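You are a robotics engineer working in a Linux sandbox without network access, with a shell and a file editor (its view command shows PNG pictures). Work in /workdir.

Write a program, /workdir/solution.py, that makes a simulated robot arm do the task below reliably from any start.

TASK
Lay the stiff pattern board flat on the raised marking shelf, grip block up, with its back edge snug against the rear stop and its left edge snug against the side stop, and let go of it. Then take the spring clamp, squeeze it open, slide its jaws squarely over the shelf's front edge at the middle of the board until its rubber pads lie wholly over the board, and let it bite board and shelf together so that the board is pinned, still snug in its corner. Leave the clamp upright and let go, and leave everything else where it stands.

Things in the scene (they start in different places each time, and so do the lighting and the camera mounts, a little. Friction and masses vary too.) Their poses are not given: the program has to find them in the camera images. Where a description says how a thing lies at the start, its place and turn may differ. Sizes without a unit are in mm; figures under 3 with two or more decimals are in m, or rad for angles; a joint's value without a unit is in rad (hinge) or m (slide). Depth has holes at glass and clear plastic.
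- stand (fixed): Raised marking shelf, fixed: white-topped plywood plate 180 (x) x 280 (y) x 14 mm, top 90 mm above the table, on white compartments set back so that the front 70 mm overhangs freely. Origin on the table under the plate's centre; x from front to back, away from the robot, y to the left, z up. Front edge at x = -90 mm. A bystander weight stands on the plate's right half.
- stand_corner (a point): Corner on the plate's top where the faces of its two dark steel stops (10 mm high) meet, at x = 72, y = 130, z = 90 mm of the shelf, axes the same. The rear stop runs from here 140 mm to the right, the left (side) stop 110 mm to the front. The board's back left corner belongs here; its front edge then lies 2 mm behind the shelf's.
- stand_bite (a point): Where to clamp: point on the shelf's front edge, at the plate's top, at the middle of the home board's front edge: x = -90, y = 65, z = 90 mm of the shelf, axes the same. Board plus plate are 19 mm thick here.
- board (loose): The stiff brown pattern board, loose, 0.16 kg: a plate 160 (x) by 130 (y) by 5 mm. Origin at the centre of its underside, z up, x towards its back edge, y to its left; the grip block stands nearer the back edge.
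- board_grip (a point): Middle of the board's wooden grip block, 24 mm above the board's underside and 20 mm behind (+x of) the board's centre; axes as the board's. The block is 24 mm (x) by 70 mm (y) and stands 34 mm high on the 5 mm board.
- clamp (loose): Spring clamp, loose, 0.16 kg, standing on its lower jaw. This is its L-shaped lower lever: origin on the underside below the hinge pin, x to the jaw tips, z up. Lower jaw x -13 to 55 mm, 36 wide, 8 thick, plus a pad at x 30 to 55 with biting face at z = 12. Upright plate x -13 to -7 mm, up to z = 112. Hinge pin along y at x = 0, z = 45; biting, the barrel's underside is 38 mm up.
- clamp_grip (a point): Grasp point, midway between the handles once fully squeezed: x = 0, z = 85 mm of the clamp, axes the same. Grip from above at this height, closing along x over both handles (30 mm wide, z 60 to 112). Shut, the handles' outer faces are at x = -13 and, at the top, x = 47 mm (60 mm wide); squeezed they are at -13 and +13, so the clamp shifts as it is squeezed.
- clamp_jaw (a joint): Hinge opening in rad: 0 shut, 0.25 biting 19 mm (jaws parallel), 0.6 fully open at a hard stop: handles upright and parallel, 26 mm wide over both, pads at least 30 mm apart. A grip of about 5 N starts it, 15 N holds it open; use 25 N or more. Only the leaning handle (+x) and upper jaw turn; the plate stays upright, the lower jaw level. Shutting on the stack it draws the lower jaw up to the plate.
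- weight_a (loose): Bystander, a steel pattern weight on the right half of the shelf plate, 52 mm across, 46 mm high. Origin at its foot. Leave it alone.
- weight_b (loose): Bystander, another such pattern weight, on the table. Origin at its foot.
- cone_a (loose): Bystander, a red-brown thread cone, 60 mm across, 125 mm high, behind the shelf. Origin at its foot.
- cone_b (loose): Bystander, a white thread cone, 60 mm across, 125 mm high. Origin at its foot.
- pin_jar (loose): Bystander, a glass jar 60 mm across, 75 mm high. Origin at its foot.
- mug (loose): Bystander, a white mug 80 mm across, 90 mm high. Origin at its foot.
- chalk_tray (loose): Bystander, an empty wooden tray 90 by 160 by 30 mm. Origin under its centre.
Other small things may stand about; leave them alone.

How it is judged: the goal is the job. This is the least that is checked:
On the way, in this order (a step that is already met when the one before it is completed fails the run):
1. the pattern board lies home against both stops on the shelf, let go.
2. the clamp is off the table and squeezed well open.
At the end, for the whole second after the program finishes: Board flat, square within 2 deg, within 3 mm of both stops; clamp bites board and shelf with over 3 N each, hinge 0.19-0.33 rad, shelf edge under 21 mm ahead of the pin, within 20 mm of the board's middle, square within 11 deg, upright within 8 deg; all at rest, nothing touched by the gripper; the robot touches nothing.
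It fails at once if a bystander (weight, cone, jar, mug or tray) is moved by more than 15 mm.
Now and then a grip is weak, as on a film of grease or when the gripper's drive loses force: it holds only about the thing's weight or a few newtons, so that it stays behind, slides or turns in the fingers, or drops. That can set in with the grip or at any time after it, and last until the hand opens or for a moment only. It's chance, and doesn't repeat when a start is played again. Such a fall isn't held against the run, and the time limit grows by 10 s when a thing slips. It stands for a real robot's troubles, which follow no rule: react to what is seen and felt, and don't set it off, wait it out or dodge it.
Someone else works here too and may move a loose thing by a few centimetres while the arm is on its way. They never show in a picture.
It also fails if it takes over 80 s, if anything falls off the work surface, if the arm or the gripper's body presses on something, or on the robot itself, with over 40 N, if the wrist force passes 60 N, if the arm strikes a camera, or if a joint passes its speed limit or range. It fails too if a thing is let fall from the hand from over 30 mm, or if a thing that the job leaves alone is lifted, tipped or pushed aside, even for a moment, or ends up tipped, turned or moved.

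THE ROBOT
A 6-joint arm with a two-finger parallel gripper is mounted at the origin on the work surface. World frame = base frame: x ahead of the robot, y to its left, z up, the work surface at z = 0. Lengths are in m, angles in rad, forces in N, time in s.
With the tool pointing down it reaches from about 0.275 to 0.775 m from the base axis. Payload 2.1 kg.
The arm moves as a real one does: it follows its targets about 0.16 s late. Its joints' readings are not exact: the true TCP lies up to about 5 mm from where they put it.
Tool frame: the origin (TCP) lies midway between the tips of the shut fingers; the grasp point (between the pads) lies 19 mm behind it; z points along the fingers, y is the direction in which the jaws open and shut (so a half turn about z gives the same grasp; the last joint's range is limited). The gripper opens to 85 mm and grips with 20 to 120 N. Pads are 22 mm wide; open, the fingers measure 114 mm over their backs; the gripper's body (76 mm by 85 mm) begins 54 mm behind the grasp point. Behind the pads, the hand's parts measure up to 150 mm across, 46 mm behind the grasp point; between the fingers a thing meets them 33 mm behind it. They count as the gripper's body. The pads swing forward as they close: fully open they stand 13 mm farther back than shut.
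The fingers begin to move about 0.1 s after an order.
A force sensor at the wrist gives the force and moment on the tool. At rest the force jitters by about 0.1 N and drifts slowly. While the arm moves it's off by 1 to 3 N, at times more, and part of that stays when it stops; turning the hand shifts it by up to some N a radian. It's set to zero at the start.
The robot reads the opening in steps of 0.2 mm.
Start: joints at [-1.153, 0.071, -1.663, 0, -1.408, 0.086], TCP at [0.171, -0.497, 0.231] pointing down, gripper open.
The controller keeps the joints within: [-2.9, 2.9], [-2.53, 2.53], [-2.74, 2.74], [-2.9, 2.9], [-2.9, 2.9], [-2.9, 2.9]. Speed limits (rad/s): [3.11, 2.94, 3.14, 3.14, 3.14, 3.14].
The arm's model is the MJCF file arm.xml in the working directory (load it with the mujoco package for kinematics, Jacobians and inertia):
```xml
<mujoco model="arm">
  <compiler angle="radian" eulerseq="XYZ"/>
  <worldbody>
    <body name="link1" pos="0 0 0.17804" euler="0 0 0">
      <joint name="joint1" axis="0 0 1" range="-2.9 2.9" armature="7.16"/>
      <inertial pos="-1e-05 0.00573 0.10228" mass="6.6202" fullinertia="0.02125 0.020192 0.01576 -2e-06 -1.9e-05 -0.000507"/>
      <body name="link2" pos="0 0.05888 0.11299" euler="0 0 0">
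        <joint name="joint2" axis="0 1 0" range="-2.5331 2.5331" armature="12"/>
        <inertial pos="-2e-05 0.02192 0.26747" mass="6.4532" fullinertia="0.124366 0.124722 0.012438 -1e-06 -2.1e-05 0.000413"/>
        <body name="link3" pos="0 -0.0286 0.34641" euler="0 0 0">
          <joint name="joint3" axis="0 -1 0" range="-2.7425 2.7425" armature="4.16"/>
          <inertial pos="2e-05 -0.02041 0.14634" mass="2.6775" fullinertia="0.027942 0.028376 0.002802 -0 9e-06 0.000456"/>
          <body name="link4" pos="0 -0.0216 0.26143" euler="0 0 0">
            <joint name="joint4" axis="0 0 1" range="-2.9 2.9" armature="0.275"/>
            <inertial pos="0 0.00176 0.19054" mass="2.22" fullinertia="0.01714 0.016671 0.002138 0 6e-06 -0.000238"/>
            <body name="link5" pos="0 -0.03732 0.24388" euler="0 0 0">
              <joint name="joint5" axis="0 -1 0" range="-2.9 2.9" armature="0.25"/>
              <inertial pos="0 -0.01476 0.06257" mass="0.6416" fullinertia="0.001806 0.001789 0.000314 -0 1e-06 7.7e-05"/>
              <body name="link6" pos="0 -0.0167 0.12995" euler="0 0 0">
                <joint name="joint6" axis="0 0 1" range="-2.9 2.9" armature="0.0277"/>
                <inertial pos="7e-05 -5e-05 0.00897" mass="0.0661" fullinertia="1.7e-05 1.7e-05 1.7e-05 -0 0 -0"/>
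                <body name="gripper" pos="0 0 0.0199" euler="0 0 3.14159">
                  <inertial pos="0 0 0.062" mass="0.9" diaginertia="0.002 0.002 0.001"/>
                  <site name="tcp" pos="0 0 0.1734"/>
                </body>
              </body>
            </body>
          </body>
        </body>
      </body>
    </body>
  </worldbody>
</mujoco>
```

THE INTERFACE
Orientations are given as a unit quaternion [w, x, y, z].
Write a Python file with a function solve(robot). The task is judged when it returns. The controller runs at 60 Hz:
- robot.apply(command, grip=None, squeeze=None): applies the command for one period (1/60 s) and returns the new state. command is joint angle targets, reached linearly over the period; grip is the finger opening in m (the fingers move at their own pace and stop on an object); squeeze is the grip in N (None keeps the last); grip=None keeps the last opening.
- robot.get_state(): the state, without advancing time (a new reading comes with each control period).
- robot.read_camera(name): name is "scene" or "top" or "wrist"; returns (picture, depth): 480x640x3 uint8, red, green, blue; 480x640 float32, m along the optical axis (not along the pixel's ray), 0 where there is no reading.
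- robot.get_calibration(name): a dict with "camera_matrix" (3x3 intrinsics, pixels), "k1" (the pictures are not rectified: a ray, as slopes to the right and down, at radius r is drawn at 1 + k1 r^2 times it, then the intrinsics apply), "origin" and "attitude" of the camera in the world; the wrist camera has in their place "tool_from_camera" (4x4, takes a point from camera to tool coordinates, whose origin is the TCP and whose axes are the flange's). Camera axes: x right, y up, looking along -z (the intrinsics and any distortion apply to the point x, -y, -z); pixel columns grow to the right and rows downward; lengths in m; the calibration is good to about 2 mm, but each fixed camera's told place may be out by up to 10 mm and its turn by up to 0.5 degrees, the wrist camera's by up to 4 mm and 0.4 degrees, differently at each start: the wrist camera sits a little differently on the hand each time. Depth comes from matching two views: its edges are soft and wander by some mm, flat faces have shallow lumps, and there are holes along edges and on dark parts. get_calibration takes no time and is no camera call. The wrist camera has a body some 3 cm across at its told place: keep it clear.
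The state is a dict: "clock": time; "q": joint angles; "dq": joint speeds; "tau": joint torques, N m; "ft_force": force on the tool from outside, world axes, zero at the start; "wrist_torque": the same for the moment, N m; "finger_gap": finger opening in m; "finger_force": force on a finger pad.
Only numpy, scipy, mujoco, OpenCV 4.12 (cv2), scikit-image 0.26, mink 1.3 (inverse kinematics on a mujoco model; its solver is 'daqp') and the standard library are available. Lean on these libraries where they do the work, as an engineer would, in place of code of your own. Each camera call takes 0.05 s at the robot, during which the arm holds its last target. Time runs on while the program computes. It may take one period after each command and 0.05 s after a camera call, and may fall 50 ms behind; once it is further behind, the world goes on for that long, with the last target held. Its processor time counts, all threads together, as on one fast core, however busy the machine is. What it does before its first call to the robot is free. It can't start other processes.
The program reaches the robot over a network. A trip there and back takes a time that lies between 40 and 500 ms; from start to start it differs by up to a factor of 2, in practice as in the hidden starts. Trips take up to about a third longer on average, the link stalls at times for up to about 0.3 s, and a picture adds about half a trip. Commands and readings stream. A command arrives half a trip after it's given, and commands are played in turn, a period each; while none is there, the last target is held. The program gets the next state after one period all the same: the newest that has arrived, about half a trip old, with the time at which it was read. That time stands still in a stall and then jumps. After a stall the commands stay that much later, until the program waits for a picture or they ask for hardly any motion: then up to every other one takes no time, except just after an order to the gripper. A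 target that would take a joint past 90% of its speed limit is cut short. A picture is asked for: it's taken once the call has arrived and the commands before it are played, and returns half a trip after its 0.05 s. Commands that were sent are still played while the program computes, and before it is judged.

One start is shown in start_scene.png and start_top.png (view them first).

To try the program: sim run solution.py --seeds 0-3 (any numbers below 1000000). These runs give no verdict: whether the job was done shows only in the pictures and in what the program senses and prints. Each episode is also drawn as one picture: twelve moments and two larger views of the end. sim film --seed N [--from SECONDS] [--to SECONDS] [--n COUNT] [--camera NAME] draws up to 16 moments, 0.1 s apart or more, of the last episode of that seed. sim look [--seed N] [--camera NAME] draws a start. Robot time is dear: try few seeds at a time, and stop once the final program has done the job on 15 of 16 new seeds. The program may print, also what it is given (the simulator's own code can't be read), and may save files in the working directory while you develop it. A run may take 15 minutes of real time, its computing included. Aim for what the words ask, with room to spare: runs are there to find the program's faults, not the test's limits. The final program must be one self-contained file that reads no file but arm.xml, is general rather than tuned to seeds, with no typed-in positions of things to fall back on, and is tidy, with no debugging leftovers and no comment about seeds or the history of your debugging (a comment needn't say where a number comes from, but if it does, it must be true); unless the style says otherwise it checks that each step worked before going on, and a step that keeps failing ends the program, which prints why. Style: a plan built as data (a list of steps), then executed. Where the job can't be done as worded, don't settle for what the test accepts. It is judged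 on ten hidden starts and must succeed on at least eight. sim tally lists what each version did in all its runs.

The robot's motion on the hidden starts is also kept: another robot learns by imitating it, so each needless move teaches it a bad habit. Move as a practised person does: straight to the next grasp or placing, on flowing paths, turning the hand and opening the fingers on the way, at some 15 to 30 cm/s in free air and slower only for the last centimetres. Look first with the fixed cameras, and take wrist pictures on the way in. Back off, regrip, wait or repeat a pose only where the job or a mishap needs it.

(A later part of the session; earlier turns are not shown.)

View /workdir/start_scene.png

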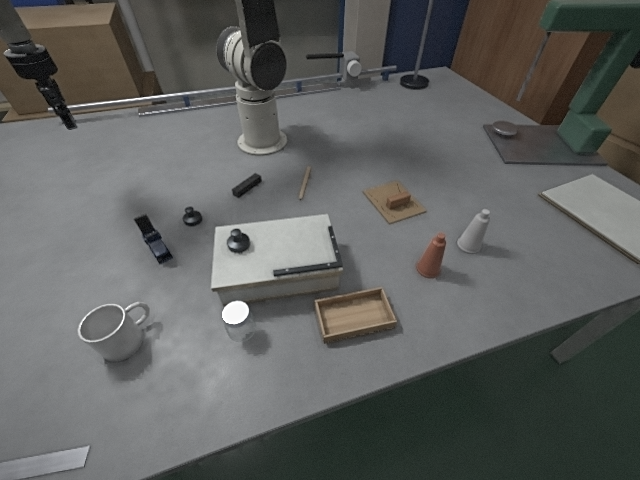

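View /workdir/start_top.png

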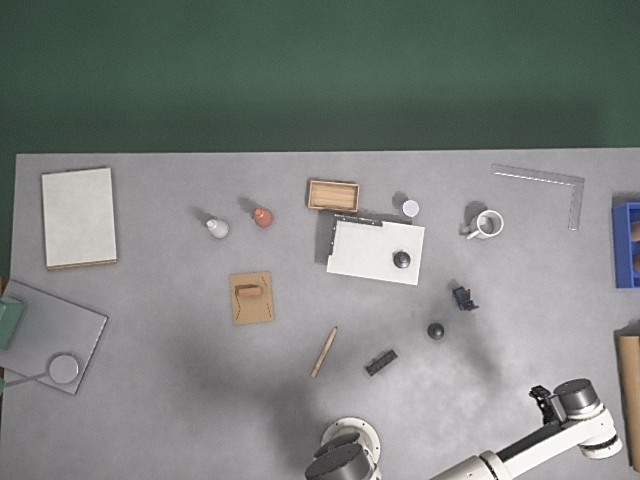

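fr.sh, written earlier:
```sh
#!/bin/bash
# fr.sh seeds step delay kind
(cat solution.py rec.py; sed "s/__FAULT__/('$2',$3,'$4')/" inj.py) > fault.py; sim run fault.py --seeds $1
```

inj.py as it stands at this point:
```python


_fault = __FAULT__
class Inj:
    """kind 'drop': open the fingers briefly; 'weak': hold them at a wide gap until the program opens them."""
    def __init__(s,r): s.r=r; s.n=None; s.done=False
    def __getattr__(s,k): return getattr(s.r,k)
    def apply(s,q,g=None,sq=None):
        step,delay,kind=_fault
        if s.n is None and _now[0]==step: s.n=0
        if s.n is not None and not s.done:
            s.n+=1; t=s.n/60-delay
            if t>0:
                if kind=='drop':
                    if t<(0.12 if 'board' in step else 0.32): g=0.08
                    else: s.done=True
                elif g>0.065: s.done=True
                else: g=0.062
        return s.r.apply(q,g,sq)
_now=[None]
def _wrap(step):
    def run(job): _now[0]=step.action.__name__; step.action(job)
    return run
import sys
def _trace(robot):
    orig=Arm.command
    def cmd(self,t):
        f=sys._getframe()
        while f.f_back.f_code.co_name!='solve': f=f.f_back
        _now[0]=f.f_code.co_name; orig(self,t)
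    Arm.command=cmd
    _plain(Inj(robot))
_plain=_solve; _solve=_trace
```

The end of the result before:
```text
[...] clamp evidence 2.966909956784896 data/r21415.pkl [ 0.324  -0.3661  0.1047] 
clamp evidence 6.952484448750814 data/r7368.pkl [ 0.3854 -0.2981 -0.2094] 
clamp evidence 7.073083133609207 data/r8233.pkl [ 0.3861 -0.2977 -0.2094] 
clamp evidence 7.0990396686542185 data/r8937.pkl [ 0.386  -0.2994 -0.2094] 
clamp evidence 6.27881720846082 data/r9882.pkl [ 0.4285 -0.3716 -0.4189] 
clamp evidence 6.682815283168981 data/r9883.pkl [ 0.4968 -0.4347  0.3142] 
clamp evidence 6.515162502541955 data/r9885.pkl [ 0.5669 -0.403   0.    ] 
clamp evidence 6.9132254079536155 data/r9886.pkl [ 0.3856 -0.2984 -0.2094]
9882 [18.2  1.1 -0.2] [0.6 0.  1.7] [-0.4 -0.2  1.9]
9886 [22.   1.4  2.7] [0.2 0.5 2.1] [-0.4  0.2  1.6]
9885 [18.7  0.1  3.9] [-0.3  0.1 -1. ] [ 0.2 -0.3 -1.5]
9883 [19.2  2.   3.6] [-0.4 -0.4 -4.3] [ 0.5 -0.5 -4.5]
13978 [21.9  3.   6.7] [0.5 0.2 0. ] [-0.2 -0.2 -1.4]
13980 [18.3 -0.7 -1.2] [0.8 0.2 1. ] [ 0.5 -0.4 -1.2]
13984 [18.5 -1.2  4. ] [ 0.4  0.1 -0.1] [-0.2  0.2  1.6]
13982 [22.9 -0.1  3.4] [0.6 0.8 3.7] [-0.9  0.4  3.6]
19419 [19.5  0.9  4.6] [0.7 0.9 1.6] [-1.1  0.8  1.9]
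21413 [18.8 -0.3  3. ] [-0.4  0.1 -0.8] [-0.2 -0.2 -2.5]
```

```bash
cd /workdir; sed -i "s/0.12 if 'board'/0.25 if 'board'/" inj.py; ./fr.sh 16,17,19,20 carry_clamp 0.9 drop 2>&1 | grep -v -e 'File' -e '^ *[~^]' 
```

```text
seed 16: stopped at 29.66 s: the arm or the gripper's body pressed on something with over 40 N (arm upper on sharpening_stone_near0_c0) (29.66 s, 0.88 s of it while the program computed)
  peaks (forces smoothed over 0.04 s; joint_speed as a share of its limit): {'wrist_N': 12.97, 'joint_speed': 0.86}; upsets: ['board was moved 20 mm at 3.5 s']
  printed:
      clamp evidence 7.2658167761049155
      held [20.   1.4 15.4  2.3  4.6  2.3]
      press [0.001 0.001] [-4.4 -1.4  1.2]
      board off [-0.4  0.8 -0.1  0.3  0.6 -0.7]
      clamp 0.62 [ 0.534 -0.434  0.005  0.098 -0.004 -0.006] 0.0
      room 0.036271220889157144 (0.082, 1.0)
    19.2 s, carry the clamp to the shelf: the grip does not hold the clamp open
      clamp evidence 1.5209012745339194
      clamp 0.99 [ 0.493 -0.289  0.023  0.413 -0.001  1.559] 0.0
      room 0.011662375056956265 (0.08, 1.0)
    Traceback (most recent call last):
    Over: ended
    
    saved data/r24278.pkl
seed 17: ran (26.81 s, 0.31 s of it while the program computed)
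  peaks (forces smoothed over 0.04 s; joint_speed as a share of its limit): {'wrist_N': 15.79, 'joint_speed': 0.47}
  printed:
      clamp evidence 1.4969458182652793
      held [19.9 -0.3 13.9  9.6  5.   2.1]
      press [0.001 0.001] [-4.5 -2.   2.4]
      board off [ 0.5 -0.1  0.1  2.8 -1.5 -0.5]
      clamp 0.72 [ 0.592  0.304  0.007  0.037 -0.007  0.001] 0.0
      room 0.024727080352507327 (0.082, 1.0)
    15.8 s, carry the clamp to the shelf: the grip does not hold the clamp open
      clamp 0.68 [ 0.488  0.145  0.01  -0.363 -0.018  0.007] 0.0
      room 0.018219977138426786 (0.082, 1.0)
      in hand 0.61 [  2.6   1.4  -4.6 -20.1 -11.2   1.6] 0.6
      board off [-0.7  1.1  1.5  7.7 -1.1  0.1]
      clamp off 0.66 [ -1.4   0.6  -0.4  -7.5 -11.3  20.9] 0.242
      board off [-0.9  0.6  0.3  1.2 -1.7 -1.2]
    25.4 s: the board is pinned in its corner.
    saved data/r24281.pkl
seed 19: ran (27.92 s, 0.4 s of it while the program computed)
  peaks (forces smoothed over 0.04 s; joint_speed as a share of its limit): {'wrist_N': 18.17, 'joint_speed': 0.47}
  printed:
      clamp evidence 2.326017912523246
      held [21.5  0.3 13.5 17.6  1.5 -0.7]
      press [0.001 0.001] [-8.8 -4.3  4.2]
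      board off [ 0.2  0.5 -0.   2.9  0.1  0.3]
      clamp 0.61 [ 0.577  0.339  0.001  0.032 -0.005  0.005] 0.0
      room 0.02414925757870471 (0.082, 1.0)
    16.3 s, carry the clamp to the shelf: the grip does not hold the clamp open
      clamp 0.85 [ 0.538  0.109  0.002 -0.121 -0.015  0.002] 0.0
      room 0.008961067765517843 (0.074, 0.3)
      in hand 0.56 [-17.3   1.8  -2.2 -13.  161.3   4.2] 0.6
      board off [ 1.9  0.4  0.2  4.4 -0.8  1.3]
      clamp off 0.94 [ -4.2   0.6   0.  -21.   63.    8.8] 0.332
      board off [-0.5 -0.1  0.1  2.2  2.  -0.7]
    26.4 s: the board is pinned in its corner.
    saved data/r24282.pkl
seed 20: ran (37.65 s, 0.77 s of it while the program computed)
  peaks (forces smoothed over 0.04 s; joint_speed as a share of its limit): {'wrist_N': 17.44, 'joint_speed': 0.52}; upsets: ['board was moved 26 mm at 1.1 s']
  printed:
      clamp evidence 5.324688038708252
      held [19.3 -0.9 12.9  1.7 -1.1  7.7]
      press [0.001 0.001] [-6.7 -5.   4.2]
      board off [ 0.3  0.4  0.2  2.9 -0.9 -1.4]
      clamp 0.65 [ 0.466  0.392  0.003 -0.428 -0.    -0.001] 0.0
      room 0.06264545450495869 (0.082, 1.0)
    17.1 s, carry the clamp to the shelf: the grip does not hold the clamp open
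      clamp evidence 5.0479274841002475
      clamp 0.65 [ 0.441  0.148  0.003 -0.216 -0.006  0.009] 0.0
      room 0.017678727800128427 (0.082, 1.0)
      in hand 0.6 [ -1.2   0.3  -1.  -29.9  13.9   4.9] 0.6
      board off [ 1.2  1.3 -0.2  4.2  0.7  0.6]
      clamp off 0.67 [  3.    0.9  -1.2 -14.7 -11.3  20.9] 0.233
      board off [-0.1  0.1 -1.   0.6 -0.2  0.1]
    36.1 s: the board is pinned in its corner.
    saved data/r24284.pkl
seed 16 drawn, picture: /workdir/pics/film_30_16.png
seed 17 drawn, picture: /workdir/pics/film_30_17.png
seed 19 drawn, picture: /workdir/pics/film_30_19.png
seed 20 drawn, picture: /workdir/pics/film_30_20.png
4 run
```

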